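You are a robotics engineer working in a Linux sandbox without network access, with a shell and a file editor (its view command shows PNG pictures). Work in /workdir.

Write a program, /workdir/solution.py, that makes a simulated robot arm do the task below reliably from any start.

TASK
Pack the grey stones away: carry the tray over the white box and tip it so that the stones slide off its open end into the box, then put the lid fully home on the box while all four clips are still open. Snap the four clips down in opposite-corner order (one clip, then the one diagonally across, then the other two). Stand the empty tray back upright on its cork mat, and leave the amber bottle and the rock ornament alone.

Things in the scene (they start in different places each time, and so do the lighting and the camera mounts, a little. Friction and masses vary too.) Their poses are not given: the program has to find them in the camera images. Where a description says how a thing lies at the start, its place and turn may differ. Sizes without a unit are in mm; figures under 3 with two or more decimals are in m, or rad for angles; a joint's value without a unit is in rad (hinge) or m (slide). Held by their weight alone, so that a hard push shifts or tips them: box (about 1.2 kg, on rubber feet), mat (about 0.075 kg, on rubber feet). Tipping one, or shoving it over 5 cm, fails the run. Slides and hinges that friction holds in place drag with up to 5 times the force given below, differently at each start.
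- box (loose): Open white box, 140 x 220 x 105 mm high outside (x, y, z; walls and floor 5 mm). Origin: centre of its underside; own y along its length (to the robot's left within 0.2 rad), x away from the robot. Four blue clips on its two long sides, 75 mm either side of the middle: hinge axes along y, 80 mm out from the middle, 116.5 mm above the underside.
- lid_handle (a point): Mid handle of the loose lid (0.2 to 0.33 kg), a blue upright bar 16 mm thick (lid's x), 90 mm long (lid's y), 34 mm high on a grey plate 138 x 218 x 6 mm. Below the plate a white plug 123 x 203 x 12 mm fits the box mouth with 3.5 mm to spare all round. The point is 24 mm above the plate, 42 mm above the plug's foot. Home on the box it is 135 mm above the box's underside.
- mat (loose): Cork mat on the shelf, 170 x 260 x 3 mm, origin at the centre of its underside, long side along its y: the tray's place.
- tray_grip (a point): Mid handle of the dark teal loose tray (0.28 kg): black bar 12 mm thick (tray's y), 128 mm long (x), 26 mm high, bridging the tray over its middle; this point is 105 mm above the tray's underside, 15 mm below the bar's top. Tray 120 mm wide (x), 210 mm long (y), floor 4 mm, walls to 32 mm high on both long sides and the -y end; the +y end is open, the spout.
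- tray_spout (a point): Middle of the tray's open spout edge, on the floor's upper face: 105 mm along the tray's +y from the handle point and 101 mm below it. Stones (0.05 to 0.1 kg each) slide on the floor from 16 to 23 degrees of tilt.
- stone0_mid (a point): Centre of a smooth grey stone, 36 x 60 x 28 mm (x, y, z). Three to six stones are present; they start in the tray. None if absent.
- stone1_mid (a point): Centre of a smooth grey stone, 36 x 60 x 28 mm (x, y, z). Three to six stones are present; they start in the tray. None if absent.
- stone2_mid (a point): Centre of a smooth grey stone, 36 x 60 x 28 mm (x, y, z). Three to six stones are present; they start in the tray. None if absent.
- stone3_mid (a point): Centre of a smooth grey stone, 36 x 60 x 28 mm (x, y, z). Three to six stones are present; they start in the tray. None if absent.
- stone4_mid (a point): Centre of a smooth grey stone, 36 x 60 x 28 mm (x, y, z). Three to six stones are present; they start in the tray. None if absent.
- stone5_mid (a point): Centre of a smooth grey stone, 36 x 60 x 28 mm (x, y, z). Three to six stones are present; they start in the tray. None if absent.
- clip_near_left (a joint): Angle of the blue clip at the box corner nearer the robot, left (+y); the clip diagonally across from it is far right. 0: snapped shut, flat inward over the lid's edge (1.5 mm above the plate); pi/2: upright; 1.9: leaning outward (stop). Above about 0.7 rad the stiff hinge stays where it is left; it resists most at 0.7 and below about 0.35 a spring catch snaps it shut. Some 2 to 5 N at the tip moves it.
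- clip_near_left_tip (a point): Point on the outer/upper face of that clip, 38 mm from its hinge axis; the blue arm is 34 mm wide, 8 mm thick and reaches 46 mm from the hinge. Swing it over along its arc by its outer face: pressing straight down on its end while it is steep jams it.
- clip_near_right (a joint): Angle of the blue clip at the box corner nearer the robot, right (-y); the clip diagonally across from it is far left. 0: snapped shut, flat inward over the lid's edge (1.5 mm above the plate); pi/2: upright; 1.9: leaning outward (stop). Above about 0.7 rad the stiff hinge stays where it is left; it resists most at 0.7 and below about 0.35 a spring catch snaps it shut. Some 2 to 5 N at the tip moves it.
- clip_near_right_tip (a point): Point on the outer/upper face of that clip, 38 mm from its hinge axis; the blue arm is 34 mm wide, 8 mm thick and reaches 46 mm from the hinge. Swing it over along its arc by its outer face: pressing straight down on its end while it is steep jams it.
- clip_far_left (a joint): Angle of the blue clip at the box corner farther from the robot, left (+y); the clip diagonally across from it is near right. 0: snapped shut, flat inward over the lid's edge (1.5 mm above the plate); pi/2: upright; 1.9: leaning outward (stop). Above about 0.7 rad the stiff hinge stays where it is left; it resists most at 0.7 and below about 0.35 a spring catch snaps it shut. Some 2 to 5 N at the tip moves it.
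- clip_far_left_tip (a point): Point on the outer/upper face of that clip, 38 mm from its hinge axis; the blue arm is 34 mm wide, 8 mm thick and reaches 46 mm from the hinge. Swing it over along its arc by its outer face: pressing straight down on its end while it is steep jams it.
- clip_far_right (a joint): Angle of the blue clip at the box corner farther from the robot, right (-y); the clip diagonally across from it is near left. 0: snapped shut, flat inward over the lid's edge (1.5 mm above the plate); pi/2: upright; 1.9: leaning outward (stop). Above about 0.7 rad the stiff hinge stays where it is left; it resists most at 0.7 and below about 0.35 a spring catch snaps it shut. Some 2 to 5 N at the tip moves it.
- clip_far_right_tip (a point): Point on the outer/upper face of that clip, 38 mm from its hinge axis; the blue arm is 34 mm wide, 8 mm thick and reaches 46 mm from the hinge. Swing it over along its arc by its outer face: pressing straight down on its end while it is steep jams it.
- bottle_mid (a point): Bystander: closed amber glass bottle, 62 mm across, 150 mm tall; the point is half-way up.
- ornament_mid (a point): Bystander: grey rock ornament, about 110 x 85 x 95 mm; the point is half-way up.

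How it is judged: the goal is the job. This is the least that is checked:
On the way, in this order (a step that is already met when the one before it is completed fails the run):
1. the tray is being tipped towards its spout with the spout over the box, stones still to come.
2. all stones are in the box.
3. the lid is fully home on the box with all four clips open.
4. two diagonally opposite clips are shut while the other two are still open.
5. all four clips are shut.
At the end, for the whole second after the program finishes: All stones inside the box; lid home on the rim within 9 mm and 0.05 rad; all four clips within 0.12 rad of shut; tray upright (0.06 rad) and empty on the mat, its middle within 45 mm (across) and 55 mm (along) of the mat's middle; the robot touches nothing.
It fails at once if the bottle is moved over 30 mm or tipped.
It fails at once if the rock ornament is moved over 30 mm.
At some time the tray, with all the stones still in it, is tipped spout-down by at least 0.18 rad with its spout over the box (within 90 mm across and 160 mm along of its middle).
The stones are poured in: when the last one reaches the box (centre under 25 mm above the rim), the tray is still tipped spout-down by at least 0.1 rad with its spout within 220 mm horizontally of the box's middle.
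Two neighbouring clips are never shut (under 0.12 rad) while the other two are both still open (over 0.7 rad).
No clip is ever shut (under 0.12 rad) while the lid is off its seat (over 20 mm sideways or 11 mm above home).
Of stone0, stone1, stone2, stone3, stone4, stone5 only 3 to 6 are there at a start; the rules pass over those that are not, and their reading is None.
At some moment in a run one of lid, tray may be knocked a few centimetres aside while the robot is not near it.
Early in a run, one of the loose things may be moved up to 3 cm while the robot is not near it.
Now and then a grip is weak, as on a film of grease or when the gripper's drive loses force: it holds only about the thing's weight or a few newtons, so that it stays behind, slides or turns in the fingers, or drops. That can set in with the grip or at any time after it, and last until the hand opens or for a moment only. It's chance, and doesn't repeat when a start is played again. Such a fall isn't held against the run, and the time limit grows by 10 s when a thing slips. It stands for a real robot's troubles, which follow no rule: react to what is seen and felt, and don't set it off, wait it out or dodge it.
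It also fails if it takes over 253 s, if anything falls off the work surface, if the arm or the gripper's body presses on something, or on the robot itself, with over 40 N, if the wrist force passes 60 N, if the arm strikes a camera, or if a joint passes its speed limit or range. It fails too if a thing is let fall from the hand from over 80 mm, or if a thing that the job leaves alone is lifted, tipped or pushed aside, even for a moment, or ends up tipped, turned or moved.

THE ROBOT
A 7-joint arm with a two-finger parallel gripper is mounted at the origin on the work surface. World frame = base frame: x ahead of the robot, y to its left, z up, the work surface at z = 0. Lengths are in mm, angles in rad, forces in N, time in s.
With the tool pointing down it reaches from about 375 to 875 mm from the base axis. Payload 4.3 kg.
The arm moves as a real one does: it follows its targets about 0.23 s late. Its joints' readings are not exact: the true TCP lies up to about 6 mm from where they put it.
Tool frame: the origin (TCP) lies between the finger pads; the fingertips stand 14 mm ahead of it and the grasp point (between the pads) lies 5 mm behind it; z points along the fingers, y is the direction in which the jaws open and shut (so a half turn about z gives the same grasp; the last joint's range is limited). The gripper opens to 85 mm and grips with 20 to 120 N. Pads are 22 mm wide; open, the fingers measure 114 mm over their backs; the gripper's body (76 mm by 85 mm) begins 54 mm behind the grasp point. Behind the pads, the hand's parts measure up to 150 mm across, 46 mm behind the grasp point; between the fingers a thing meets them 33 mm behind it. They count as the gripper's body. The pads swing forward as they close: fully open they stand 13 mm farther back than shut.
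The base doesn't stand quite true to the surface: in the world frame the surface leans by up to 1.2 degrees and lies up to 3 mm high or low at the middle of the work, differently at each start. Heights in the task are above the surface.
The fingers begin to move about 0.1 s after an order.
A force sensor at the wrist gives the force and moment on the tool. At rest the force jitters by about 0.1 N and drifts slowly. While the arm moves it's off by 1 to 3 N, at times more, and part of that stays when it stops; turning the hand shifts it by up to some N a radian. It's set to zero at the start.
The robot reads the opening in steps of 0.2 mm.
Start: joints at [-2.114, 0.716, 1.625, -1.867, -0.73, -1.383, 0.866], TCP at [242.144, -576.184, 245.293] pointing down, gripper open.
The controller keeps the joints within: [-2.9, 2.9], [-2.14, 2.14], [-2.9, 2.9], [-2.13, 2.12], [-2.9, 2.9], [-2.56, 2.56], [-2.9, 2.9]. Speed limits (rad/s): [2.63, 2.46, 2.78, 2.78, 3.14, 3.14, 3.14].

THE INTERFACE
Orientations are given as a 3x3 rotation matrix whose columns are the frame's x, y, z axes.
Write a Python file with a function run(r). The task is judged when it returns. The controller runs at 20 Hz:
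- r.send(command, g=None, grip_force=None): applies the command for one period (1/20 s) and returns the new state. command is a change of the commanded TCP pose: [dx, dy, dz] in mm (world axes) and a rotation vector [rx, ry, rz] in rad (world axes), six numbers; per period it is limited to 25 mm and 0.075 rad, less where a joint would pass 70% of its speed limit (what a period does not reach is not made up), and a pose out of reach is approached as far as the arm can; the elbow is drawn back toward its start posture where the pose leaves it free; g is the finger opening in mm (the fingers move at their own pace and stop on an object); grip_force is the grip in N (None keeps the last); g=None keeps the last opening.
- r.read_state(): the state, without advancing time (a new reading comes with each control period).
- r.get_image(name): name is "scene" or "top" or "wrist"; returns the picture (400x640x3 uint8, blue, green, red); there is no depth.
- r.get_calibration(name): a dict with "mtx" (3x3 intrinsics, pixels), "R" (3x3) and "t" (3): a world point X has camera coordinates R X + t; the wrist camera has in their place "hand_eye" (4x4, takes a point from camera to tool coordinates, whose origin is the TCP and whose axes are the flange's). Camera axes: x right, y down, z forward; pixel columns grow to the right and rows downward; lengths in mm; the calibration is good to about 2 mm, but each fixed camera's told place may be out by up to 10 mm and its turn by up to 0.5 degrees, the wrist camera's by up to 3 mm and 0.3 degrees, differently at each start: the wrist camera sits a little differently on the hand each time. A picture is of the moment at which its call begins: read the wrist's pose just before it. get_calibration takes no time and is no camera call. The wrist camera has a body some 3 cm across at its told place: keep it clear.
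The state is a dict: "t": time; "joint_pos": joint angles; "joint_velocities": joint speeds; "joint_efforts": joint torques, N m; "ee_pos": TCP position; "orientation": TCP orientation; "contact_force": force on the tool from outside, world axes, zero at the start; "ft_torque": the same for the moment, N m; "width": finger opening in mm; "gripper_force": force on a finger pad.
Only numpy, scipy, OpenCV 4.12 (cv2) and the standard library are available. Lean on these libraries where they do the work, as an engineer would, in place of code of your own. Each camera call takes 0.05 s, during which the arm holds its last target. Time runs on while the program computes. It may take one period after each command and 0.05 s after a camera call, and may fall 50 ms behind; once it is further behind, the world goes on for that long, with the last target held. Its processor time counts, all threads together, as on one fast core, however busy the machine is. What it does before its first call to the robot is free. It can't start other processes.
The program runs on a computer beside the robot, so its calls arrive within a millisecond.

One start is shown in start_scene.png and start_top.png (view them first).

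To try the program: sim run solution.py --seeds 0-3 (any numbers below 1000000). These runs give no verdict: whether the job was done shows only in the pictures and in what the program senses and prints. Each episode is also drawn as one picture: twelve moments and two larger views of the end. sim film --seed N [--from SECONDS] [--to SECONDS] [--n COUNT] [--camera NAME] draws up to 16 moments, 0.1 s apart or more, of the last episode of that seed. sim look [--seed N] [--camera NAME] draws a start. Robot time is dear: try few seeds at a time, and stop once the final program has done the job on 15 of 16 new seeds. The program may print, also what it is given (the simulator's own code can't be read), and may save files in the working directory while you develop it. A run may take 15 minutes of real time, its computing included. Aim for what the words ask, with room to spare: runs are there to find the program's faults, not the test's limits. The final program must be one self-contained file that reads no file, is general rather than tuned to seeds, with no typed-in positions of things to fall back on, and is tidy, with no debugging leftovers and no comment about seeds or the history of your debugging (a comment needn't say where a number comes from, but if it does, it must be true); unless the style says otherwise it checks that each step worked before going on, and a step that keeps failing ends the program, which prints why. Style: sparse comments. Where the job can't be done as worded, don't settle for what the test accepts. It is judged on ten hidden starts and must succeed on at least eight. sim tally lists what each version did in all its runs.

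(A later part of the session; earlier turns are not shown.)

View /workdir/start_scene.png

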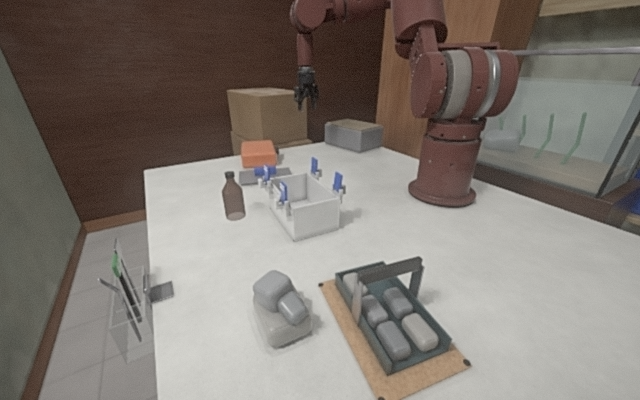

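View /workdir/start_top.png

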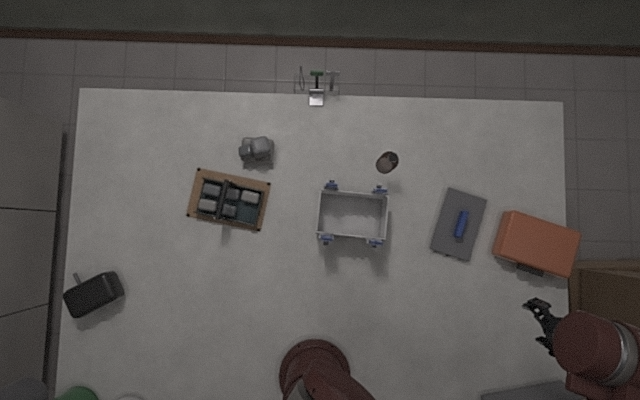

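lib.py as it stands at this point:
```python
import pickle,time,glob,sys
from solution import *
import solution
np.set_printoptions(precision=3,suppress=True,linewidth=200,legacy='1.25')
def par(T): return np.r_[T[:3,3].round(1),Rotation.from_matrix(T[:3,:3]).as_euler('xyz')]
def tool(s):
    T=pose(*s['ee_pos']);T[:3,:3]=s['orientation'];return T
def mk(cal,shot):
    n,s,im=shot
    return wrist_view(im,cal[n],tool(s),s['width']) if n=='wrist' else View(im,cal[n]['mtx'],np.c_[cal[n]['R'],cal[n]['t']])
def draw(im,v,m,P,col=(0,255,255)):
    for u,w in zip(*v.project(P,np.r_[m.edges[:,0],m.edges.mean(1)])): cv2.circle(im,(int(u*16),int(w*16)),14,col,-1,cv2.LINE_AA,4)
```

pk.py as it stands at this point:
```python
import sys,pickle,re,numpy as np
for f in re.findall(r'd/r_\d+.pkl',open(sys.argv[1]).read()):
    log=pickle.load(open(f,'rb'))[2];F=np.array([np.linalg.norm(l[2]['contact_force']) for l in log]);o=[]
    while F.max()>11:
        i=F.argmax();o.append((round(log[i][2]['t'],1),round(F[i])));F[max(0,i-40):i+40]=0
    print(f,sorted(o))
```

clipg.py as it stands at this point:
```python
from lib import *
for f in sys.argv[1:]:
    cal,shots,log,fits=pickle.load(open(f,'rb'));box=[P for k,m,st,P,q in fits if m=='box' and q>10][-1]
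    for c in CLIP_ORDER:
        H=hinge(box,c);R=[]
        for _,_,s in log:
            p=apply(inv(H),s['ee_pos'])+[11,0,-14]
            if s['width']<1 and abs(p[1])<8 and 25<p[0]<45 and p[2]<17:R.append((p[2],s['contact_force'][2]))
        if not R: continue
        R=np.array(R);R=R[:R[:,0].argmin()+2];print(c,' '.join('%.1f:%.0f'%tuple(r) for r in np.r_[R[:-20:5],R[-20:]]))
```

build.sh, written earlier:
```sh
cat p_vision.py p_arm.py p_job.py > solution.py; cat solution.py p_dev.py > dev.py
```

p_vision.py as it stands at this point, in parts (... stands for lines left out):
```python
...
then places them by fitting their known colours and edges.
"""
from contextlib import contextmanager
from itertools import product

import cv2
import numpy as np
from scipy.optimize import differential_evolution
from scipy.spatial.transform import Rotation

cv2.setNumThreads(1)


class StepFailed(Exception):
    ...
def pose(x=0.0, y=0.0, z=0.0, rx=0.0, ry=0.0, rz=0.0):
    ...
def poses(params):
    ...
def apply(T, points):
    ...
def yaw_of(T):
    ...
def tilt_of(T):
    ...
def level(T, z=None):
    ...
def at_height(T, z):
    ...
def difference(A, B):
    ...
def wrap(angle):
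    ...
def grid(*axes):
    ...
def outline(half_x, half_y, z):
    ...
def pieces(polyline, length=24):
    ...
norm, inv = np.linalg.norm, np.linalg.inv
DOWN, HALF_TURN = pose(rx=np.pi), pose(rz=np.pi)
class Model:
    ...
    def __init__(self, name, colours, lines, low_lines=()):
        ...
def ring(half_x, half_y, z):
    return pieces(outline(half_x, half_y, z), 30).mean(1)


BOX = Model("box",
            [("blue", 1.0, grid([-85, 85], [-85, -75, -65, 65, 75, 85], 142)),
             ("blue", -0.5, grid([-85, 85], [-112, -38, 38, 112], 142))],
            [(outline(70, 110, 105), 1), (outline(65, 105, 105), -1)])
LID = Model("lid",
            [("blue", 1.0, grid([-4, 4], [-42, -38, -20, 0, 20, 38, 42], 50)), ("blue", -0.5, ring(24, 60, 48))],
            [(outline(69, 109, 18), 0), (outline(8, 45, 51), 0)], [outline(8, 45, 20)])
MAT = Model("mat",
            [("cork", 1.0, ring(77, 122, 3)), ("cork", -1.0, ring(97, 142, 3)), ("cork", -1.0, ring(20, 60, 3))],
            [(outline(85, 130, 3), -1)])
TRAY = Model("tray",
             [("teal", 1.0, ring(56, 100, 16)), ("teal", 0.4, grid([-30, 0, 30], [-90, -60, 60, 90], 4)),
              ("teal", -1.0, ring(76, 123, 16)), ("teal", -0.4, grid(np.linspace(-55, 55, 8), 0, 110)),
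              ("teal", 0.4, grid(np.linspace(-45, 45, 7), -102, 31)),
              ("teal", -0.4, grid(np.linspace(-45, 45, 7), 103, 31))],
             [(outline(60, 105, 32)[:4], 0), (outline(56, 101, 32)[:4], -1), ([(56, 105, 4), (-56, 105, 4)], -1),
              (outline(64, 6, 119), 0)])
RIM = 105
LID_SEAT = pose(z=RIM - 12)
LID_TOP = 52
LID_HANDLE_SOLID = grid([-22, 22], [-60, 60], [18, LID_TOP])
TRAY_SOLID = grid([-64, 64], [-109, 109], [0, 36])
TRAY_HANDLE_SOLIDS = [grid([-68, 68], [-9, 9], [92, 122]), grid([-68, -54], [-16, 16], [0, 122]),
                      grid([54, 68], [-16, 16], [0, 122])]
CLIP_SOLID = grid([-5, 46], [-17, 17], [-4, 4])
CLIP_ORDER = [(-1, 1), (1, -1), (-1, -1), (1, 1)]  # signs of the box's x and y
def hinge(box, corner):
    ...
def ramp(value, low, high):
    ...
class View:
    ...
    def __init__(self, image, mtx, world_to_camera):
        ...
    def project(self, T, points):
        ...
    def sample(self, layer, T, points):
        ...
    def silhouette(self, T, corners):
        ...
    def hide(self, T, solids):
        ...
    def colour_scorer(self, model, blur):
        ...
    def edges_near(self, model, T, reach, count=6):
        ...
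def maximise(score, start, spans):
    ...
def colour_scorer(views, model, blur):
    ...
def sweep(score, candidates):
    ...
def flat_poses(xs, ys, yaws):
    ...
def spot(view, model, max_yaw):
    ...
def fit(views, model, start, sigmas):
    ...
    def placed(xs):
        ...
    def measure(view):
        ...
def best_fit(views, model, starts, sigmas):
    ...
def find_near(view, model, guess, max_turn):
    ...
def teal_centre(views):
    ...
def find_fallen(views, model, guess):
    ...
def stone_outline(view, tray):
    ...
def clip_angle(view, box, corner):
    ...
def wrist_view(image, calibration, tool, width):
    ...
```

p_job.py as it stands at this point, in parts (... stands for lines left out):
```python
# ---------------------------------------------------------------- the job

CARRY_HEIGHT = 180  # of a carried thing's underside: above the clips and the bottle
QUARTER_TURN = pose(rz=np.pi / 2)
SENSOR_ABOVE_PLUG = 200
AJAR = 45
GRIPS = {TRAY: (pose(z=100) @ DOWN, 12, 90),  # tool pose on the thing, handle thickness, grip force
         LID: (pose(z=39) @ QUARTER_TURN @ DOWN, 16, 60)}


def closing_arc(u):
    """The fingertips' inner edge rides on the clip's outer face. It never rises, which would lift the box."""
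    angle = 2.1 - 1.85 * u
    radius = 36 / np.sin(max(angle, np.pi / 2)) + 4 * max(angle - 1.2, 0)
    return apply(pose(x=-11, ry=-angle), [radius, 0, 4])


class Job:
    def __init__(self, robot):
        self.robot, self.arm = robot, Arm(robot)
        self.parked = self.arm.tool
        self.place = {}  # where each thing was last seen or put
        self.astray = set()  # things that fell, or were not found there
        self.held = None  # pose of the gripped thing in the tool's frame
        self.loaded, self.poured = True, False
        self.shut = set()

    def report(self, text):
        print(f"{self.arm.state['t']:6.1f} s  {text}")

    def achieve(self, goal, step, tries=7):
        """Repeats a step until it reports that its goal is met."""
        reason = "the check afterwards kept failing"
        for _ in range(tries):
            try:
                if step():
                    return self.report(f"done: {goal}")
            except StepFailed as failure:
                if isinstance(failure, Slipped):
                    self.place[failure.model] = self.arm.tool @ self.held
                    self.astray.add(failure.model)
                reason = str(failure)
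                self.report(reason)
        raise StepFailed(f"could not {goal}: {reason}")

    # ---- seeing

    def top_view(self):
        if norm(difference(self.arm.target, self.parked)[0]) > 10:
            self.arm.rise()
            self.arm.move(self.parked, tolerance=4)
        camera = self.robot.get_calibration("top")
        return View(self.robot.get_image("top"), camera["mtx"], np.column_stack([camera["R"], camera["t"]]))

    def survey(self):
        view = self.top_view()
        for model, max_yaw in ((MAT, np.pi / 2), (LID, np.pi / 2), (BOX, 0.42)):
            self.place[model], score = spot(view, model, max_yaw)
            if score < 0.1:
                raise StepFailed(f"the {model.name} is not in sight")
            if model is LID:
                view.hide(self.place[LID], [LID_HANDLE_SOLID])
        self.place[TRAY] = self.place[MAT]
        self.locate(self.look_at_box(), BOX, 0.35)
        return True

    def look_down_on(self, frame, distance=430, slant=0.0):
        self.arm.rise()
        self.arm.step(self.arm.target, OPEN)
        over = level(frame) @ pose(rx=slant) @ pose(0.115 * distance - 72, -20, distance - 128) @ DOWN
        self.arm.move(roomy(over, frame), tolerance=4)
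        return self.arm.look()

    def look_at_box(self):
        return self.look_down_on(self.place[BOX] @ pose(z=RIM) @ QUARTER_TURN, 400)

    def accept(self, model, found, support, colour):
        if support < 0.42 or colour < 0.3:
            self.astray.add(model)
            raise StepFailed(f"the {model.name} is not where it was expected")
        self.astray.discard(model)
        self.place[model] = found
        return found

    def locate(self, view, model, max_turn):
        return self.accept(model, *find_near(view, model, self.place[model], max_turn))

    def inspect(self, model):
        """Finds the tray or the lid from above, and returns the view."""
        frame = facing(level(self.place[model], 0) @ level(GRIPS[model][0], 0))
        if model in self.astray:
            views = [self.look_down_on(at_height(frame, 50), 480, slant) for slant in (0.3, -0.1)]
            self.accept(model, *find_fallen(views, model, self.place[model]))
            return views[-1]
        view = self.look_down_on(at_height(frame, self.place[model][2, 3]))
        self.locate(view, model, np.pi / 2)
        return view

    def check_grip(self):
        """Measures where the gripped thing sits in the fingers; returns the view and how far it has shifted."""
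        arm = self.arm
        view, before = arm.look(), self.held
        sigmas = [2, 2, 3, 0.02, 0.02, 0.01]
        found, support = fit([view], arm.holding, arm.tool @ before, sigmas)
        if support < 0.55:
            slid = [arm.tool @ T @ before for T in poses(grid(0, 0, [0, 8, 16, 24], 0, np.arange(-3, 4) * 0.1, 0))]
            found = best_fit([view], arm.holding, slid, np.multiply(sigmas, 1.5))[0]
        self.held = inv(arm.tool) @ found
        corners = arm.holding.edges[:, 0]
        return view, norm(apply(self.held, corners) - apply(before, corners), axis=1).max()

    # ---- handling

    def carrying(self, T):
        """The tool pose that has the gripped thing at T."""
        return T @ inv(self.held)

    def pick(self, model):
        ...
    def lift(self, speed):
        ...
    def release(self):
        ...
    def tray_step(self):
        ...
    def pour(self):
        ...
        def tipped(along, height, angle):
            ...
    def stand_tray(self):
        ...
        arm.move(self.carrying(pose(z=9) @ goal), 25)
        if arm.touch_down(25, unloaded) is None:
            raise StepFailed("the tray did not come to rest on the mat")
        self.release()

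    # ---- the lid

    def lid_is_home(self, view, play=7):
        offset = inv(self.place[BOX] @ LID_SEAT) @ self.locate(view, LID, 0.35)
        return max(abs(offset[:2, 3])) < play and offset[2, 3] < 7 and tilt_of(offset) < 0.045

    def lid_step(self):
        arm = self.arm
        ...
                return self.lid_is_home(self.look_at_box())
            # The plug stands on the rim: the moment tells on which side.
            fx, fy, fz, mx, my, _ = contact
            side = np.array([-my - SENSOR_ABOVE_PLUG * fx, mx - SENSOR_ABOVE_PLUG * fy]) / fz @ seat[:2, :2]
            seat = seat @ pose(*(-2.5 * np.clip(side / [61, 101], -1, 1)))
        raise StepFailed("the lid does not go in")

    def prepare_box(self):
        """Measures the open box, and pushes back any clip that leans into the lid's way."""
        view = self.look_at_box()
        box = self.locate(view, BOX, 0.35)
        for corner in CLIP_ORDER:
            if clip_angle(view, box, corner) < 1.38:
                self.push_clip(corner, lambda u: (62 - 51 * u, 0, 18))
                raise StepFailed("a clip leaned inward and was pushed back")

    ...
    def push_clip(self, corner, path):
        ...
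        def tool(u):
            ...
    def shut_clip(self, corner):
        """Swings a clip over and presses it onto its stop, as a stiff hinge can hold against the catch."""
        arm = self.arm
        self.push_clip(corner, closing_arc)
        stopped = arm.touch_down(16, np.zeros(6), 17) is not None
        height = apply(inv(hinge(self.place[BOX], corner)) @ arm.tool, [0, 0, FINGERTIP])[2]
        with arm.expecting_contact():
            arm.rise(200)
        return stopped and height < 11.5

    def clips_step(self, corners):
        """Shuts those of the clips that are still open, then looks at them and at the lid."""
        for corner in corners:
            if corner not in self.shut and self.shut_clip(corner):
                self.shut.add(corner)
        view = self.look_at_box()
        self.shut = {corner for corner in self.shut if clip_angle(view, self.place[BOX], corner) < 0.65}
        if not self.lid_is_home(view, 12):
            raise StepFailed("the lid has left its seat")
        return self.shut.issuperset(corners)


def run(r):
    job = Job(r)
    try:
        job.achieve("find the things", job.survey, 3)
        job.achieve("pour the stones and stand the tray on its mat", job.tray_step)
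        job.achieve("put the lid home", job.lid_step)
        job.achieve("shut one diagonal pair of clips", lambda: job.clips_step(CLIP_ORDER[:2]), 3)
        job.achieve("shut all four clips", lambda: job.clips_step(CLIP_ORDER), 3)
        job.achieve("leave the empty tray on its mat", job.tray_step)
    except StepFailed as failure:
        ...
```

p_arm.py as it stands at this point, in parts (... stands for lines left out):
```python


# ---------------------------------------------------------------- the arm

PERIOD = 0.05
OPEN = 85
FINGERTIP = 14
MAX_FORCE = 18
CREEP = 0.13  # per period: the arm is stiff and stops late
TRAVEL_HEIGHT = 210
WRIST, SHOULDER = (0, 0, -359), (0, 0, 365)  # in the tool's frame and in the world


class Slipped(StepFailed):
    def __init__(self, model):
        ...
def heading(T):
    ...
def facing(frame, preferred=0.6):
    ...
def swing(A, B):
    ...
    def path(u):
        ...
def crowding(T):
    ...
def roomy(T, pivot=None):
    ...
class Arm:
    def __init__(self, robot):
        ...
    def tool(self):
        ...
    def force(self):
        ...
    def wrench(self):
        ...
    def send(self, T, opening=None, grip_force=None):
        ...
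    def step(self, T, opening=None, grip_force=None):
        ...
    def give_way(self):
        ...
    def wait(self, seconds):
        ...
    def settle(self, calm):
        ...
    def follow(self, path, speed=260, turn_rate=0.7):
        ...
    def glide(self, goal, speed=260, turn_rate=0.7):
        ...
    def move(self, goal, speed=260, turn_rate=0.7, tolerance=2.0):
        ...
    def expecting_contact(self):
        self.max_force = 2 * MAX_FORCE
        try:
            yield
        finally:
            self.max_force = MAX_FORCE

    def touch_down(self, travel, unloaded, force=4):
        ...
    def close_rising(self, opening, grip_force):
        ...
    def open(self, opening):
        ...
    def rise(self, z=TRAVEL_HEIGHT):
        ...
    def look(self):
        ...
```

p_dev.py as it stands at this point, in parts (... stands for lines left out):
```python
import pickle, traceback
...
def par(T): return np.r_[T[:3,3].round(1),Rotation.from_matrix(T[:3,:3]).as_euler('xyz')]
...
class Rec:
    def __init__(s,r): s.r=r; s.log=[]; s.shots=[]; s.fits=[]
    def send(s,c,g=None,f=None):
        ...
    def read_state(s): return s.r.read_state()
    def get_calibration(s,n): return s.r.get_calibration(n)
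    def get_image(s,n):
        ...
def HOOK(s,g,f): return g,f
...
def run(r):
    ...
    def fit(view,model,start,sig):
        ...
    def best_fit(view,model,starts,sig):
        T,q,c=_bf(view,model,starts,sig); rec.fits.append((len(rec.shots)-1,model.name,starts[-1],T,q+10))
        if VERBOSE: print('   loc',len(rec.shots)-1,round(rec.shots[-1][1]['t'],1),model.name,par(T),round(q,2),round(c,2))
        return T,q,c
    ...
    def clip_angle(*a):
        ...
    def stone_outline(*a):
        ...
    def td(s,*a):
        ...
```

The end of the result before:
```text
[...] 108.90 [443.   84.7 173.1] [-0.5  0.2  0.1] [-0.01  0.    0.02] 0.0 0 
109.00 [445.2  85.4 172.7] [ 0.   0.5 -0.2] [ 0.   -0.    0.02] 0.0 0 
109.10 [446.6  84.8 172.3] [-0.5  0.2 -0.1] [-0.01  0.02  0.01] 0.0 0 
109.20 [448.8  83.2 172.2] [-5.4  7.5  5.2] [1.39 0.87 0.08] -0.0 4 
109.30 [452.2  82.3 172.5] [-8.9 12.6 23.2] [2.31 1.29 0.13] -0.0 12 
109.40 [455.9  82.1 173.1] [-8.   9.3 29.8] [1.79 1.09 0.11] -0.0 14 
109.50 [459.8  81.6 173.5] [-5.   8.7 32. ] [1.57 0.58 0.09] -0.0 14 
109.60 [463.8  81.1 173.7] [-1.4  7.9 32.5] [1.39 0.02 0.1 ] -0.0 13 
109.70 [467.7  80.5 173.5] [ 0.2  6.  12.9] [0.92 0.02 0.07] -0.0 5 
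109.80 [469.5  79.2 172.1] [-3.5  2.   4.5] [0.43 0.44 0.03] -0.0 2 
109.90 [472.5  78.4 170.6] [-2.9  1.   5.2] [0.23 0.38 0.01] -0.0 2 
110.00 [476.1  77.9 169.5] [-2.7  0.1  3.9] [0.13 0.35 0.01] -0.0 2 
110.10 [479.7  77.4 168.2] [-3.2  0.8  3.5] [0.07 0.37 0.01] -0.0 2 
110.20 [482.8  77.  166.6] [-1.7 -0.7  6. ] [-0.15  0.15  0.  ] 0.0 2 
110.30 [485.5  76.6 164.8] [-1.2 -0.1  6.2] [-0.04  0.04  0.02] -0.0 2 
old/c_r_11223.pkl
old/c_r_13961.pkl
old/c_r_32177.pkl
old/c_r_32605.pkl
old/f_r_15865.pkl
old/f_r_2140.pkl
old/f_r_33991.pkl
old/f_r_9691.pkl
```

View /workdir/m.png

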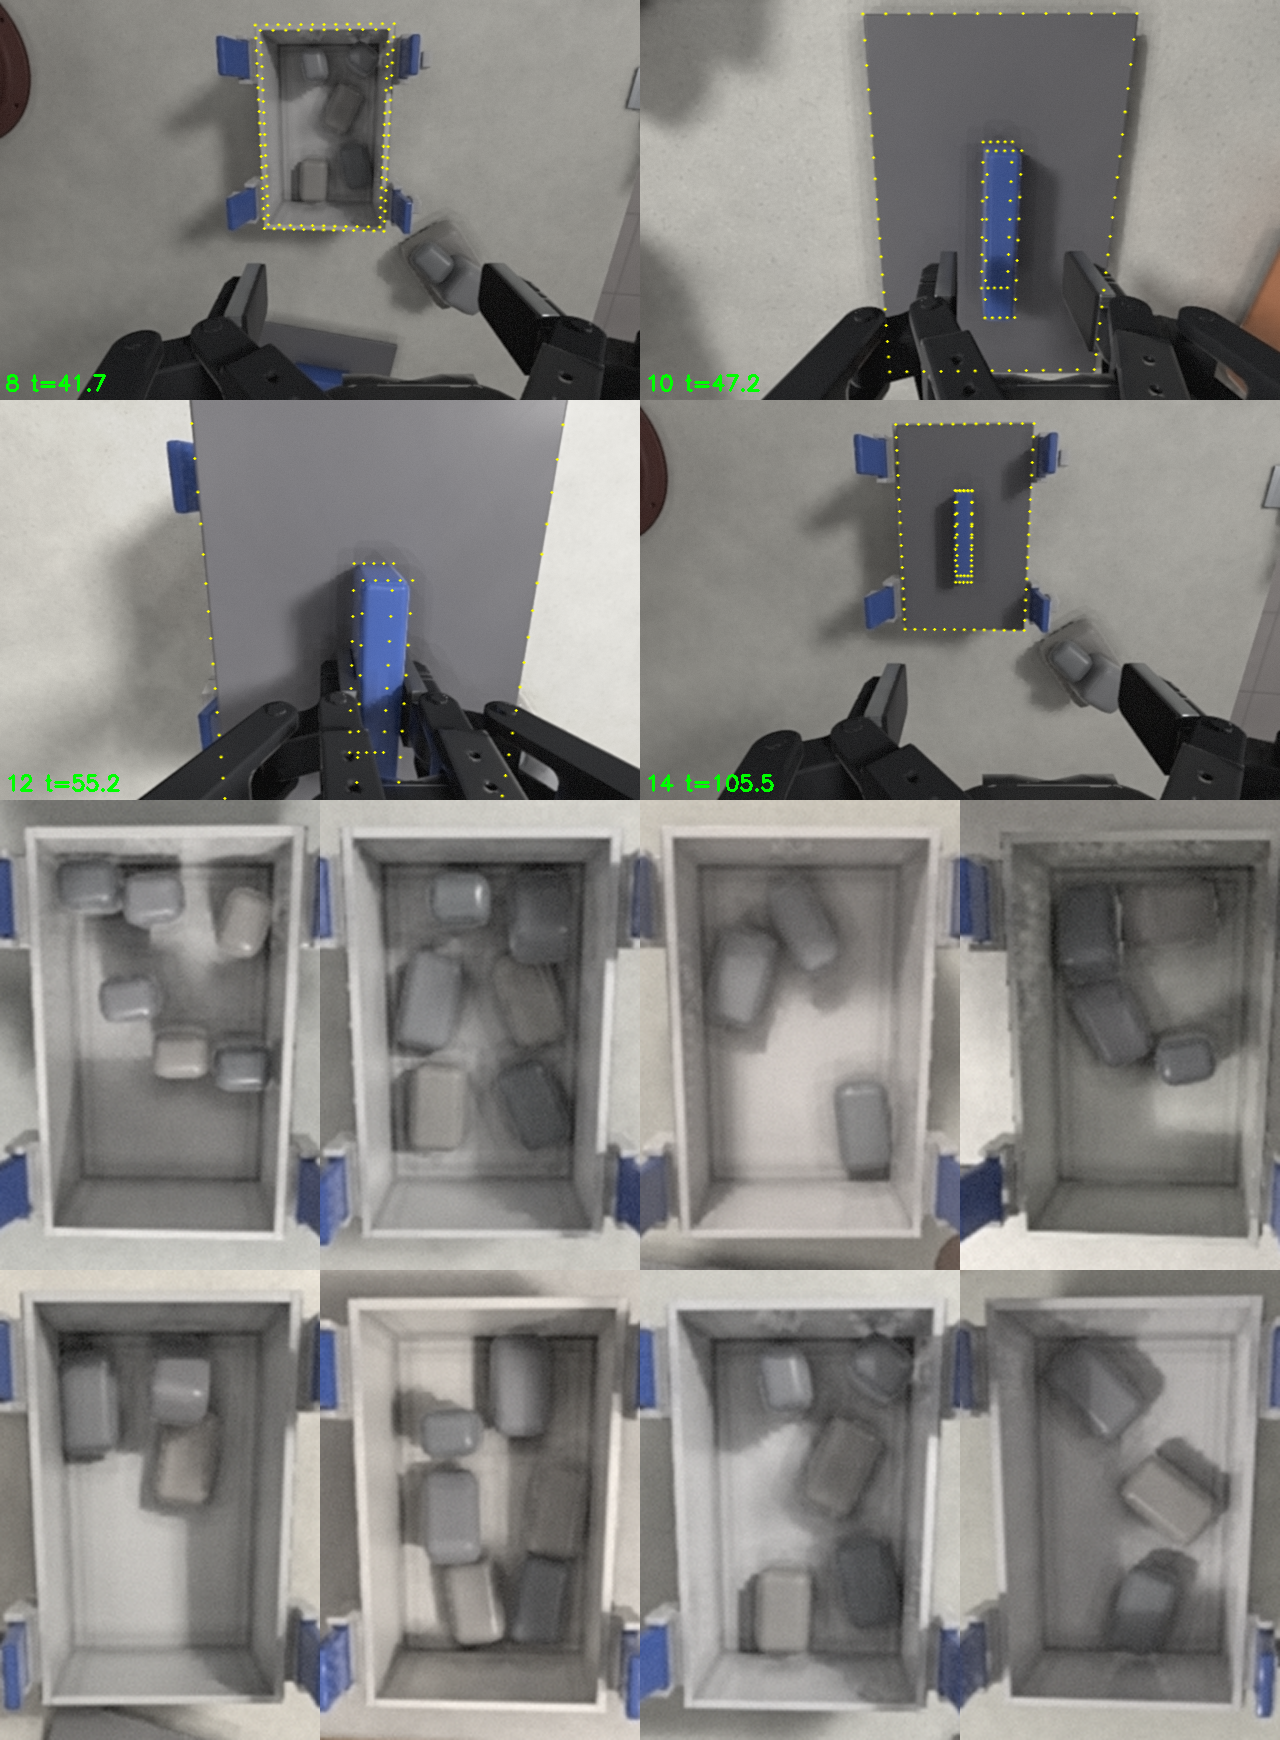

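```bash
cd /workdir; cat > t9.py <<'E'
from lib import *
from multiprocessing import Pool
D=[]
for f in sorted(glob.glob('old/[cf]_*.pkl')):
    cal,shots,log,fits=pickle.load(open(f,'rb'));L={k:P for k,m,st,P,q in fits if m=='lid'};box=[P for k,m,st,P,q in fits if m=='box'][-1]
    pre=[k for k in L if 30<shots[k][1]['width']<60][-1];on=[k for k in L if k>pre and shots[k][1]['width']>80][0]
    D.append([(mk(cal,shots[k]),L[k],tool(shots[k][1])) for k in (pre-1,pre,pre+2,on)]+[box,tool(shots[pre+1][1])])
def one(p):
    zp,zt,zb,hy=p;M=Model('lid',LID.colours,[(outline(69,109,zp),0),(outline(8,hy,zt),0)],[outline(8,hy,zb)]);R=[]
    for hi,pre,hand,on,box,Tg in D:
        a=fit([hi[0]],M,level(hi[1]),[3,3,6,.012,.012,.02]);b=fit([pre[0]],M,level(pre[1]),[3,3,6,.012,.012,.02]);d=fit([on[0]],M,level(on[1]),[3,3,6,.012,.012,.02])
        held=inv(pose(z=-10.4)@Tg)@b[0];c=fit([hand[0]],M,hand[2]@held,[2,2,3,.002,.004,.005]);e=fit([hand[0]],M,hand[2]@held,[2,2,3,.02,.02,.01])
        R.append([a[1],b[1],c[1],e[1],d[1],a[0][2,3]-b[0][2,3],d[0][2,3]-box[2,3]-93,*((inv(hand[2])@c[0])[:3,3]-held[:3,3]),difference(held,inv(hand[2])@e[0])[1][1]*100])
    return p,np.mean(R,0).round(2),np.std(R,0)[5:].round(2)
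for l in Pool(4).map(one,[(18,51,20,45),(17,51,20,45),(16,51,20,45),(17,50,21,45),(16,49,21,45),(17,49,22,45),(17,48,22,45),(17,51,21,44.5),(17,50,21,44)]):print(*l)
E
OMP_NUM_THREADS=1 python3 t9.py
```

```text
(18, 51, 20, 45) [ 0.69  0.69  0.74  0.77  0.7  -2.04 -3.28  0.11 -0.29 -0.04 -0.64] [1.29 1.51 0.44 0.81 1.29 0.62]
(17, 51, 20, 45) [ 0.69  0.69  0.74  0.78  0.7  -2.1  -2.18  0.22 -0.31 -0.07 -0.42] [1.21 2.   0.6  0.8  1.27 0.55]
(16, 51, 20, 45) [ 0.69  0.68  0.74  0.78  0.7  -1.7  -1.29  0.14 -0.25 -0.4  -0.48] [1.19 2.01 0.39 0.75 0.88 0.66]
(17, 50, 21, 45) [ 0.69  0.7   0.77  0.82  0.71 -2.   -2.06  0.26 -0.31  0.1  -0.4 ] [1.31 1.99 0.54 0.77 1.14 0.68]
(16, 49, 21, 45) [ 0.69  0.71  0.78  0.82  0.71 -1.79 -1.08  0.33 -0.31  0.09 -0.29] [1.52 1.97 0.55 0.77 1.13 0.52]
(17, 49, 22, 45) [ 0.69  0.71  0.78  0.82  0.71 -1.72 -1.99  0.27 -0.3   0.12 -0.17] [1.55 1.99 0.56 0.77 1.13 0.55]
(17, 48, 22, 45) [ 0.69  0.71  0.76  0.79  0.7  -1.83 -2.17  0.15 -0.28  0.14 -0.05] [1.18 2.15 0.6  0.78 1.13 0.48]
(17, 51, 21, 44.5) [ 0.7   0.7   0.74  0.79  0.7  -1.53 -1.86  0.59 -0.23 -0.33 -0.42] [1.3  1.98 0.51 0.79 0.99 0.99]
(17, 50, 21, 44) [ 0.69  0.69  0.74  0.8   0.68 -1.9  -1.27  0.9  -0.31 -0.11 -0.1 ] [1.73 2.46 0.8  0.81 1.37 1.02]
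```

```bash
cd /workdir; python3 - <<'E'
s=open('p_vision.py').read()
s=s.replace("[(outline(69, 109, 18), 0), (outline(8, 45, 51), 0)], [outline(8, 45, 20)])","[(outline(69, 109, 16.5), 0), (outline(8, 45, 49), 0)], [outline(8, 45, 22)])  # rounded edges")
s=s.replace("from scipy.optimize","from scipy.ndimage import uniform_filter\nfrom scipy.optimize")
open('p_vision.py','w').write(s)
s=open('p_job.py').read()
a=s.index('    def check_grip');b=s.index('    # ---- handling')
s=s[:a]+'''    def check_grip(self):
        """Measures where the gripped thing sits in the fingers; returns the view and how far it has shifted."""
        arm, model = self.arm, self.arm.holding
        view, before = arm.look(), self.held
        found, support = fit([view], model, arm.tool @ before, [2, 2, 3, 0.003, 0.003, 0.006])
        slides = poses(grid(0, 0, [0, 8, 16, 24], 0, np.arange(-3, 4) * 0.1, 0)) if support < 0.5 else [np.eye(4)]
        slid, slid_support, _ = best_fit([view], model, arm.tool @ slides @ before, [3, 3, 5, 0.03, 0.03, 0.015])
        self.held = inv(arm.tool) @ (slid if slid_support > support + 0.15 else found)
        corners = model.edges[:, 0]
        return view, norm(apply(self.held, corners) - apply(before, corners), axis=1).max()

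'''+s[b:]
s=s.replace("pose(z=39)","pose(z=41)")
a=s.index('def closing_arc');b=s.index('class Job')
s=s[:a]+'''def closing_arc(u):
    """The fingertips' inner edge rides on the clip's outer face. It stays low, as rising would lift the box."""
    angle = 2.2 - 1.92 * u
    radius = 33 / np.sin(max(angle, np.pi / 2)) + 2 * max(angle - 1.2, 0)
    return apply(pose(x=-11, ry=-angle), [radius, 0, 4])


class MouthSearch:
    """Belief about how far the box's mouth lies from where it was seen, from the plug's contacts with the rim."""

    def __init__(self):
        self.offsets = np.stack(np.mgrid[-12:12.1:0.5, -12:12.1:0.5], axis=2)
        self.belief = np.exp(-0.5 * (norm(self.offsets, axis=2) / 3) ** 2)
        self.aim = np.zeros(2)

    def touched(self, point):
        """point: where on the plug the rim pushed. The mouth lies away from one of the sides near it."""
        near_side = abs(point) > [25, 45]
        overlaps = (self.aim - self.offsets) * np.sign(point) > 2.5
        self.belief *= np.where((near_side & overlaps).any(2), 1, 0.01)
        self.aim = self.offsets.reshape(-1, 2)[uniform_filter(self.belief, 9).argmax()]


'''+s[b:]
a=s.index('    def lid_is_home');b=s.index('    def prepare_box')
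s=s[:a]+'''    def lid_is_home(self, view, play):
        try:
            offset = inv(self.place[BOX] @ LID_SEAT) @ self.locate(view, LID, 0.35)
        except StepFailed:
            return False
        return max(abs(offset[:2, 3])) < play and offset[2, 3] < 8 and tilt_of(offset) < 0.05

    def lid_step(self):
        arm = self.arm
        if not arm.holding:
            if norm((self.place[LID] - self.place[BOX])[:2, 3]) > 190:
                self.prepare_box()
            self.inspect(LID)
            self.pick(LID)
        self.lift(200)
        seat = facing(self.carrying(self.place[BOX] @ LID_SEAT), np.pi / 2) @ self.held
        arm.move(self.carrying(at_height(seat, CARRY_HEIGHT)), 220, 0.8)
        self.check_grip()
        unloaded, search = arm.wait(0.15), MouthSearch()
        for _ in range(6):
            arm.move(self.carrying(seat @ pose(*search.aim, 18)), 45, tolerance=1)
            contact = arm.touch_down(25, unloaded)
            if contact is None or (inv(seat) @ arm.tool @ self.held)[2, 3] < 5:
                self.release()
                return self.lid_is_home(self.look_at_box(), 7 + max(abs(search.aim)) / 2)
            fx, fy, fz, mx, my, _ = contact
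            search.touched(np.array([-my - SENSOR_ABOVE_PLUG * fx, mx - SENSOR_ABOVE_PLUG * fy]) / fz @ seat[:2, :2])
        raise StepFailed("the lid does not go in")

'''+s[b:]
a=s.index('    def clips_step');b=s.index('def run')
s=s[:a]+'''    def clips_step(self, corners):
        """Makes sure of the lid from close by, shuts those of the clips that are still open, and looks at them."""
        self.arm.rise()
        self.arm.move(at_height(self.place[BOX] @ pose(-35, -20) @ DOWN, 225), tolerance=4)
        if not self.lid_is_home(self.arm.look(), 14):
            if self.shut:
                raise StepFailed("the lid has left its seat")
            self.achieve("put the lid home again", self.lid_step, 3)
        for corner in corners:
            if corner not in self.shut and self.shut_clip(corner):
                self.shut.add(corner)
        view = self.look_at_box()
        self.shut = {corner for corner in self.shut if clip_angle(view, self.place[BOX], corner) < 0.5}
        return self.shut.issuperset(corners)


'''+s[b:]
s=s.replace("arm.touch_down(16, np.zeros(6), 17)","arm.touch_down(16, arm.wrench, 9)")
s=s.replace('''                    self.astray.add(failure.model)
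''','''                    self.astray.add(failure.model)
                    if failure.model is TRAY and self.loaded:
                        self.report("warning: stones that spill from a falling tray are not looked for")
''')
open('p_job.py','w').write(s)
s=open('p_arm.py').read()
s=s.replace("self.max_force = 2 * MAX_FORCE","self.max_force = MAX_CONTACT_FORCE").replace("MAX_FORCE = 18","MAX_FORCE, MAX_CONTACT_FORCE = 18, 36")
open('p_arm.py','w').write(s)
s=open('p_dev.py').read()
s=s.replace("        if VERBOSE: print('   loc'","        if VERBOSE: print('   loc' if sig[0]!=3 else '   fit-loose'")
open('p_dev.py','w').write(s)
E
sh build.sh; python3 -c "
from lib import *
print(np.array([closing_arc(u) for u in np.linspace(0,1,9)])[:,[0,2]].round(1).T)
m=MouthSearch()
for p in [(-55,-90),(55,-90),(0,-95)]: m.touched(np.array(p));print(m.aim)"; sim run dev.py --seeds 22-25 > o.txt; cat o.txt; python3 pk.py o.txt; python3 clipg.py $(grep -o 'd/r_[0-9]*.pkl' o.txt) | awk '{print $1,$2,$3,$4,$5,$8,"...",$(NF-12),$(NF-8),$(NF-4),$(NF-1)}'
```

```text
[[-39.4 -28.8 -20.1 -11.9  -4.    3.5  10.2  15.7  19.6]
 [ 32.3  32.9  33.4  33.8  32.6  29.9  25.6  19.9  13. ]]
[0. 5.]
[-5.  5.]
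[ 0. 10.]
seed 22: ran (139.11 s, 2.91 s of it while the program computed)
  peaks (forces smoothed over 0.04 s; joint_speed as a share of its limit): {'wrist_N': 27.13, 'joint_speed': 0.46}
  printed:
    d/r_33991.pkl
       loc 1 5.0 box [526.3   -55.2    -2.2    -0.007   0.003   0.08 ] 0.67 1.0
       5.0 s  done: find the things
       loc 2 8.2 tray [472.7   343.9    -3.     -0.003   0.002   0.206] 0.76 1.22
       loc 2 8.2 mat [475.8   353.2    -6.2    -0.003   0.005   0.222] 0.87 0.66
       loc 3 10.5 tray [472.6   345.2    -0.8    -0.003   0.003   0.206] 0.81 1.01
       fit 4 14.2 tray [473.2   345.      9.5    -0.004   0.004   0.209] 0.87
       fit-loose 4 14.2 tray [473.2   345.      9.5    -0.003   0.004   0.209] 0.87 0.81
       fit 5 19.2 tray [ 538.9   -197.6    179.3     -0.007    0.001    0.081] 0.81
       fit-loose 5 19.2 tray [ 538.9   -197.6    179.3     -0.007    0.001    0.081] 0.81 0.87
       loc 5 19.2 box [522.4   -52.8    -2.6    -0.008   0.003   0.082] 0.66 0.71
       fit 6 30.3 tray [476.3   352.9    38.6    -0.004   0.004   0.224] 0.84
       fit-loose 6 30.3 tray [476.2   353.1    38.6    -0.01    0.005   0.224] 0.86 1.16
       touch after 7.9 [  -1.1   -1.3    9.2 -225.1  267.3    4.6]
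       loc 7 38.4 tray [476.8   351.4    -2.6    -0.003   0.009   0.22 ] 0.76 1.56
       loc 7 38.4 mat [476.2   353.3    -6.1    -0.003   0.005   0.222] 0.9 0.94
       stones 0
      38.4 s  done: pour the stones and stand the tray on its mat
       loc 8 41.5 box [526.8   -55.1    -2.2    -0.006   0.002   0.081] 0.71 1.0
      clip 1.75  clip 1.70  clip 1.85  clip 1.65   loc 9 45.0 lid [ 543.4   -431.3     -4.3     -0.002    0.003    1.488] 0.71 1.0
       loc 10 47.5 lid [ 544.    -431.8     -0.6     -0.002   -0.005    1.491] 0.81 0.71
       fit 11 51.1 lid [ 542.3   -431.7      8.7     -0.002   -0.006    1.491] 0.73
       fit-loose 11 51.1 lid [ 542.3   -431.7      8.7     -0.003   -0.005    1.491] 0.75 0.33
       fit 12 55.5 lid [527.    -57.8   179.4     0.005  -0.007  -3.057] 0.78
       fit-loose 12 55.5 lid [527.1   -57.6   179.2     0.001   0.001  -3.053] 0.8 0.35
       touch after 9.3 [   1.     0.7    4.  -222.6   20.3   39.6]
       touch after 7.9 [ -1.   -0.3   6.8 183.2 111.1   8.9]
       touch after 19.2 [  0.8  -1.2   4.1 157.9 208.9  40. ]
       loc 13 78.7 lid [526.1   -53.3    89.      0.006  -0.001  -3.063] 0.69 1.0
      78.7 s  done: put the lid home
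       loc 14 82.0 lid [523.    -51.3    89.1     0.009  -0.012  -3.059] 0.67 1.0
       touch after 10.0 [  -4.7    2.     9.6  441.7 1106.7  -21.7]
       touch after 11.7 [ -1.6   2.   11.2 371.9 271.9 -21.4]
      clip 0.20  clip 0.00 106.5 s  done: shut one diagonal pair of clips
       loc 16 109.9 lid [520.4   -51.9    89.      0.006  -0.007  -3.076] 0.68 1.0
       touch after 9.7 [ -0.5   1.5  10.9 257.3 138.7 -10.9]
       touch after 10.2 [   -3.2    -5.4    10.2 -1160.3   517.     34.8]
      clip 0.20  clip 0.10  clip 0.15  clip 0.05 134.3 s  done: shut all four clips
       loc 18 137.3 tray [476.4   351.4    -2.6    -0.003   0.012   0.218] 0.77 1.54
       loc 18 137.3 mat [475.8   353.3    -6.5    -0.004   0.002   0.222] 0.92 0.94
       stones 0
     137.3 s  done: leave the empty tray on its mat
seed 23: ran (153.38 s, 3.48 s of it while the program computed)
  peaks (forces smoothed over 0.04 s; joint_speed as a share of its limit): {'wrist_N': 25.29, 'joint_speed': 0.48}
  printed:
    d/r_2140.pkl
       loc 1 4.8 box [545.     -8.3     5.4    -0.006  -0.005  -0.139] 0.74 0.89
       4.8 s  done: find the things
       loc 2 8.1 tray [ 402.6   -296.8      8.5     -0.004   -0.001   -0.148] 0.73 1.25
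       loc 2 8.1 mat [ 405.4   -291.5      5.1     -0.006   -0.001   -0.153] 0.86 0.73
       loc 3 11.5 tray [ 403.7   -294.6      9.2     -0.015   -0.006   -0.145] 0.82 1.08
       fit 4 15.4 tray [ 404.9   -294.6     18.9     -0.015   -0.005   -0.147] 0.87
       fit-loose 4 15.4 tray [ 404.8   -294.6     18.9     -0.015   -0.005   -0.147] 0.88 0.81
       fit 5 18.6 tray [ 524.3   -150.9    186.1     -0.006   -0.006   -0.14 ] 0.91
       fit-loose 5 18.6 tray [ 524.3   -150.9    186.1     -0.006   -0.006   -0.14 ] 0.91 0.9
       loc 5 18.6 box [539.8    -4.1     4.2    -0.007  -0.006  -0.14 ] 0.73 0.51
       fit 6 28.9 tray [ 405.2   -292.4     49.5     -0.006   -0.001   -0.154] 0.85
       fit-loose 6 28.9 tray [ 405.3   -291.9     49.6     -0.023   -0.001   -0.153] 0.88 1.16
       touch after 9.4 [ -1.2   0.8   4.4  76.7 167.4  -7.8]
       loc 7 38.5 tray [ 368.6   -347.9      9.1     -0.01     0.009   -0.161] 0.7 1.64
       loc 7 38.5 mat [ 402.3   -294.9      4.8      0.003    0.002   -0.15 ] 0.55 0.45
       stones 0
       loc 8 41.8 tray [ 369.7   -345.6     10.      -0.016   -0.001   -0.16 ] 0.84 1.37
       fit 9 45.7 tray [ 370.8   -345.6     19.8     -0.017    0.001   -0.162] 0.79
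       fit-loose 9 45.7 tray [ 371.1   -345.1     19.8     -0.031   -0.007   -0.16 ] 0.84 1.16
       fit 10 50.4 tray [ 401.9   -295.5     48.9      0.002    0.002   -0.152] 0.83
       fit-loose 10 50.4 tray [ 402.3   -295.1     48.9     -0.013   -0.006   -0.151] 0.87 1.16
       touch after 8.0 [ 0.4  1.7  4.6 74.9 41.2 -7.1]
       loc 11 58.2 tray [ 400.2   -296.7      7.5     -0.      -0.001   -0.149] 0.75 1.55
       loc 11 58.2 mat [ 402.5   -294.1      5.      -0.004    0.003   -0.153] 0.83 0.75
       stones 0
      58.2 s  done: pour the stones and stand the tray on its mat
       loc 12 61.5 box [544.     -7.2     4.6    -0.006  -0.002  -0.139] 0.81 0.88
      clip 1.85  clip 1.50  clip 1.60  clip 1.75   loc 13 64.6 lid [416.3   470.1    -2.9    -0.003  -0.009  -1.353] 0.68 1.0
       loc 14 67.2 lid [417.3   472.1    -2.1     0.009  -0.013  -1.353] 0.73 0.71
       fit 15 70.9 lid [417.    471.2     8.4     0.008  -0.013  -1.352] 0.72
       fit-loose 15 70.9 lid [417.    471.2     8.4     0.007  -0.013  -1.352] 0.75 0.36
       fit 16 75.2 lid [543.5    -6.3   181.6    -0.005  -0.003  -0.139] 0.78
       fit-loose 16 75.2 lid [543.7    -6.2   181.9    -0.004   0.012  -0.139] 0.82 0.36
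       touch after 17.9 [-1.8  0.2  5.3 19.2 15.1 -0.9]
       loc 17 87.6 lid [543.8    -9.     96.5    -0.014  -0.004  -0.148] 0.71 1.0
      87.6 s  done: put the lid home
       loc 18 90.9 lid [542.3    -5.4    96.6    -0.011  -0.011  -0.137] 0.77 1.0
       touch after 14.1 [ -3.5   4.   10.4 763.7 777.4  13.6]
       touch after 13.2 [  -6.5    4.9    9.4  957.1 1119.6  -22.9]
      clip 0.05  clip 0.00 117.6 s  done: shut one diagonal pair of clips
       loc 20 121.0 lid [542.3    -5.6    96.7    -0.011  -0.013  -0.137] 0.73 1.0
       touch after 13.8 [ -2.6   1.5   9.4 301.7 727.7 -16.6]
       touch after 13.4 [  -4.     6.2    9.2 1132.9  706.8  -46.2]
      clip 0.00  clip 0.10  clip 0.10  clip 0.10 148.4 s  done: shut all four clips
       loc 22 151.6 tray [ 400.4   -298.2      8.1     -0.002   -0.003   -0.15 ] 0.71 1.54
       loc 22 151.6 mat [ 402.3   -295.6      5.1     -0.005   -0.002   -0.152] 0.85 0.75
       stones 0
     151.6 s  done: leave the empty tray on its mat
seed 24: ran (128.46 s, 3.01 s of it while the program computed)
  peaks (forces smoothed over 0.04 s; joint_speed as a share of its limit): {'wrist_N': 24.04, 'joint_speed': 0.43}
  printed:
    d/r_30833.pkl
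       loc 1 5.1 box [510.     40.1    -0.6     0.003  -0.005   0.022] 0.83 0.92
       5.1 s  done: find the things
       loc 2 8.9 tray [ 452.5   -366.      -6.7      0.015    0.007   -0.32 ] 0.69 1.3
       loc 2 8.9 mat [ 464.5   -378.1    -10.2      0.009    0.003   -0.228] 0.73 0.72
       loc 3 11.3 tray [ 453.8   -366.1     -4.9      0.005   -0.011   -0.32 ] 0.61 1.04
       fit 4 15.3 tray [ 454.9   -363.2      5.1      0.009   -0.012   -0.319] 0.67
       fit-loose 4 15.3 tray [ 454.9   -363.1      5.1      0.009   -0.013   -0.319] 0.71 0.82
       fit 5 18.7 tray [ 512.4   -106.4    179.2      0.005   -0.006    0.02 ] 0.81
       fit-loose 5 18.7 tray [ 512.4   -106.4    179.2      0.005   -0.006    0.02 ] 0.81 0.89
       loc 5 18.7 box [511.4    42.9    -1.2     0.003  -0.006   0.021] 0.76 0.44
       fit 6 28.0 tray [ 464.6   -379.3     35.4      0.005    0.001   -0.229] 0.73
       fit-loose 6 28.0 tray [ 464.7   -379.1     35.4     -0.001    0.      -0.228] 0.75 1.15
       touch after 7.0 [-1.1 -1.5  4.8 45.  77.3 43.2]
       loc 7 35.6 tray [ 463.3   -378.2     -7.5      0.014   -0.003   -0.227] 0.71 1.6
       loc 7 35.6 mat [ 464.    -377.5    -10.9      0.01    -0.      -0.227] 0.85 0.94
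       stones 0
      35.6 s  done: pour the stones and stand the tray on its mat
       loc 8 39.4 box [509.4    40.3    -0.9     0.002  -0.005   0.022] 0.86 0.92
      clip 1.80  clip 1.75  clip 1.70  clip 1.55   loc 9 41.9 lid [528.6   342.5    12.     -0.006   0.004   0.678] 0.66 0.99
       loc 10 44.3 lid [531.5   340.8     4.3     0.01   -0.016   0.678] 0.64 0.71
       loc 11 45.2 lid [530.4   338.6     9.9     0.01   -0.006   0.68 ] 0.67 0.71
       fit 12 48.9 lid [527.    338.     14.3     0.011  -0.004   0.683] 0.64
       fit-loose 12 48.9 lid [526.8   338.     13.8     0.015  -0.023   0.685] 0.73 0.29
       fit 13 52.4 lid [508.6    40.4   181.      0.004  -0.006   0.023] 0.77
       fit-loose 13 52.4 lid [508.6    40.4   180.9     0.005  -0.012   0.023] 0.8 0.29
       touch after 18.3 [  0.   -0.9   4.  207.7 135.   15.4]
       loc 14 65.2 lid [506.7    38.9    90.9     0.001  -0.004   0.02 ] 0.64 1.0
      65.2 s  done: put the lid home
       loc 15 68.8 lid [511.9    41.6    90.2     0.021  -0.01    0.02 ] 0.73 1.0
       touch after 10.2 [  -5.5    0.3    9.5   69.  1106.5   -7.1]
       touch after 10.6 [ -3.3   0.6  10.4 165.6 627.9  -3.6]
      clip 0.10  clip 0.05  92.0 s  done: shut one diagonal pair of clips
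       loc 17 95.6 lid [511.8    41.6    90.      0.02   -0.009   0.02 ] 0.68 1.0
       touch after 12.7 [ -2.7   0.5   9.6 142.3 636.4 -29.1]
       touch after 8.2 [ -11.5   -3.5   11.  -595.  2214.2   76.4]
      clip 0.30  clip 0.00  clip 0.10  clip 0.00 123.2 s  done: shut all four clips
       loc 19 126.7 tray [ 463.4   -378.6     -7.2      0.014   -0.004   -0.225] 0.75 1.61
       loc 19 126.7 mat [ 464.2   -377.9    -10.5      0.008   -0.002   -0.228] 0.85 0.94
       stones 0
     126.7 s  done: leave the empty tray on its mat
seed 25: ran (122.63 s, 2.93 s of it while the program computed)
  peaks (forces smoothed over 0.04 s; joint_speed as a share of its limit): {'wrist_N': 24.35, 'joint_speed': 0.35}
  printed:
    d/r_23882.pkl
       loc 1 5.0 box [602.4    68.9    -0.2    -0.001   0.007  -0.033] 0.74 0.83
       5.0 s  done: find the things
       loc 2 7.7 tray [ 538.1   -307.9      4.5     -0.002    0.013    0.211] 0.76 1.31
       loc 2 7.7 mat [ 527.3   -298.9      1.4     -0.003    0.008    0.191] 0.81 0.77
       loc 3 10.0 tray [ 539.2   -308.2      6.       0.001    0.009    0.21 ] 0.83 1.09
       fit 4 13.7 tray [ 538.8   -305.8     16.6      0.002    0.011    0.21 ] 0.85
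       fit-loose 4 13.7 tray [ 538.8   -305.8     16.6      0.002    0.011    0.21 ] 0.86 0.82
       fit 5 17.1 tray [599.5   -74.6   180.     -0.      0.006  -0.032] 0.91
       fit-loose 5 17.1 tray [599.5   -74.6   180.     -0.001   0.006  -0.032] 0.91 0.88
       loc 5 17.1 box [601.5    73.8    -0.5    -0.002   0.007  -0.035] 0.74 0.41
       fit 6 26.5 tray [ 527.5   -298.5     45.3     -0.001    0.008    0.19 ] 0.81
       fit-loose 6 26.5 tray [ 527.3   -295.5     50.4      0.007    0.008    0.191] 0.83 1.12
       touch after 8.4 [ 0.7 -0.4  4.5 77.3 14.4  6.9]
       loc 7 34.3 tray [ 526.6   -298.9      5.2     -0.004    0.009    0.193] 0.71 1.54
       loc 7 34.3 mat [ 527.9   -299.4      1.2     -0.002    0.006    0.191] 0.85 0.94
       stones 0
      34.3 s  done: pour the stones and stand the tray on its mat
       loc 8 37.2 box [602.3    68.9    -0.5    -0.002   0.007  -0.033] 0.77 0.84
      clip 1.50  clip 1.50  clip 1.70  clip 1.80   loc 9 39.0 lid [402.6   268.5    -1.8     0.001   0.012  -0.072] 0.59 1.0
       loc 10 42.7 lid [401.6   270.3    -1.9    -0.009   0.017  -0.069] 0.62 0.71
       fit 11 46.5 lid [399.9   270.9     7.7    -0.009   0.017  -0.071] 0.51
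       fit-loose 11 46.5 lid [399.7   272.      7.7     0.014   0.022  -0.065] 0.65 0.29
       fit 12 50.6 lid [602.3    69.4   181.1    -0.001   0.009  -0.031] 0.73
       fit-loose 12 50.6 lid [602.3    69.9   180.7     0.009   0.012  -0.029] 0.81 0.29
       touch after 17.7 [   0.3    0.3    5.1 -157.8  283.6  -17. ]
       loc 13 63.4 lid [602.4    67.1    88.7     0.004   0.005  -0.031] 0.72 0.99
      63.4 s  done: put the lid home
       loc 14 66.3 lid [603.2    73.7    90.7    -0.007   0.003  -0.027] 0.73 1.0
       touch after 10.7 [  -6.2   -2.7   10.5 -597.8 1281.   -30.5]
       touch after 10.7 [  -9.2   -0.8   10.8 -294.2 1813.8   -4.8]
      clip 0.05  clip 0.05  90.0 s  done: shut one diagonal pair of clips
       loc 16 92.8 lid [601.9    74.2    90.8    -0.007   0.003  -0.031] 0.75 1.0
       touch after 11.2 [  -2.4   -1.7    9.9 -322.9  678.5   -1.5]
       touch after 11.6 [  -7.2   -4.6   10.1 -980.2 1292.2   23.5]
      clip 0.35  clip 0.15  clip 0.30  clip 0.05 117.9 s  done: shut all four clips
       loc 18 120.9 tray [ 526.4   -298.6      5.      -0.001    0.009    0.192] 0.72 1.55
       loc 18 120.9 mat [ 527.6   -299.1      1.3      0.001    0.008    0.19 ] 0.83 0.94
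       stones 0
     120.9 s  done: leave the empty tray on its mat
seed 22 drawn, picture: /workdir/pics/film_32_22.png
seed 23 drawn, picture: /workdir/pics/film_32_23.png
seed 24 drawn, picture: /workdir/pics/film_32_24.png
seed 25 drawn, picture: /workdir/pics/film_32_25.png
4 run
d/r_33991.pkl [(35.4, 17), (67.7, 16), (88.2, 12), (92.3, 22), (98.1, 17), (100.1, 11), (102.6, 28), (119.7, 16), (126.7, 14), (130.8, 22)]
d/r_2140.pkl [(34.5, 11), (84.9, 17), (96.6, 14), (102.3, 25), (108.1, 16), (110.2, 11), (113.7, 25), (126.9, 13), (132.7, 23), (144.8, 18)]
d/r_30833.pkl [(74.6, 13), (78.7, 23), (88.5, 17), (101.7, 14), (106.6, 24), (115.2, 13), (119.3, 24)]
d/r_23882.pkl [(31.8, 13), (72.0, 12), (76.5, 23), (86.1, 20), (98.9, 16), (103.7, 25), (109.8, 11), (114.0, 25)]
(-1, 1) 16.4:8 13.5:6 12.7:2 11.3:2 ... 5.4:1 4.9:2 4.6:14 4.4:21
(1, -1) 16.8:12 16.2:12 15.3:12 13.3:10 ... 6.7:6 5.4:24 5.3:26 5.3:26
(-1, -1) 16.8:1 13.9:1 12.9:1 11.1:1 ... 5.2:0 4.8:9 4.6:16 4.6:16
(1, 1) 16.9:8 14.9:5 14.5:6 13.5:6 ... 6.6:3 6.1:3 5.7:15 5.6:21
(-1, 1) 16.8:10 13.8:8 13.0:7 11.4:5 ... 1.4:2 0.9:10 0.7:19 0.6:24
(1, -1) 16.6:10 15.6:11 15.3:11 13.7:10 ... 4.0:5 3.6:13 3.4:22 3.4:23
(-1, -1) 16.7:10 13.9:8 13.1:8 11.4:7 ... 1.4:3 1.1:15 0.9:23 0.9:22
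(1, 1) 16.8:4 16.1:4 14.7:6 12.7:5 ... 4.1:1 3.6:9 3.4:17 3.4:17
(-1, 1) 16.9:9 14.1:7 13.3:6 11.7:1 ... 5.1:5 4.8:17 4.7:22 4.7:22
(1, -1) 16.5:2 14.8:2 13.0:2 10.9:1 ... 5.5:1 5.2:12 5.1:16 5.0:17
(-1, -1) 16.5:11 14.1:9 13.5:8 11.9:7 ... 2.9:7 2.6:19 2.5:24 2.5:24
(1, 1) 17.0:7 14.7:6 14.1:6 13.0:7 ... 8.3:6 7.8:13 7.6:22 7.6:21
(-1, 1) 16.4:8 13.5:6 12.7:5 11.1:2 ... 4.2:0 3.9:11 3.6:22 3.6:22
(1, -1) 16.8:3 13.6:5 12.8:6 10.5:4 ... 6.0:3 5.5:3 5.2:12 5.1:18
(-1, -1) 16.2:11 13.9:10 13.2:9 11.6:7 ... 4.4:8 4.0:16 3.8:25 3.8:25
(1, 1) 16.4:7 14.7:9 14.0:9 11.9:8 ... 6.5:6 5.9:5 5.0:5 4.4:24
```

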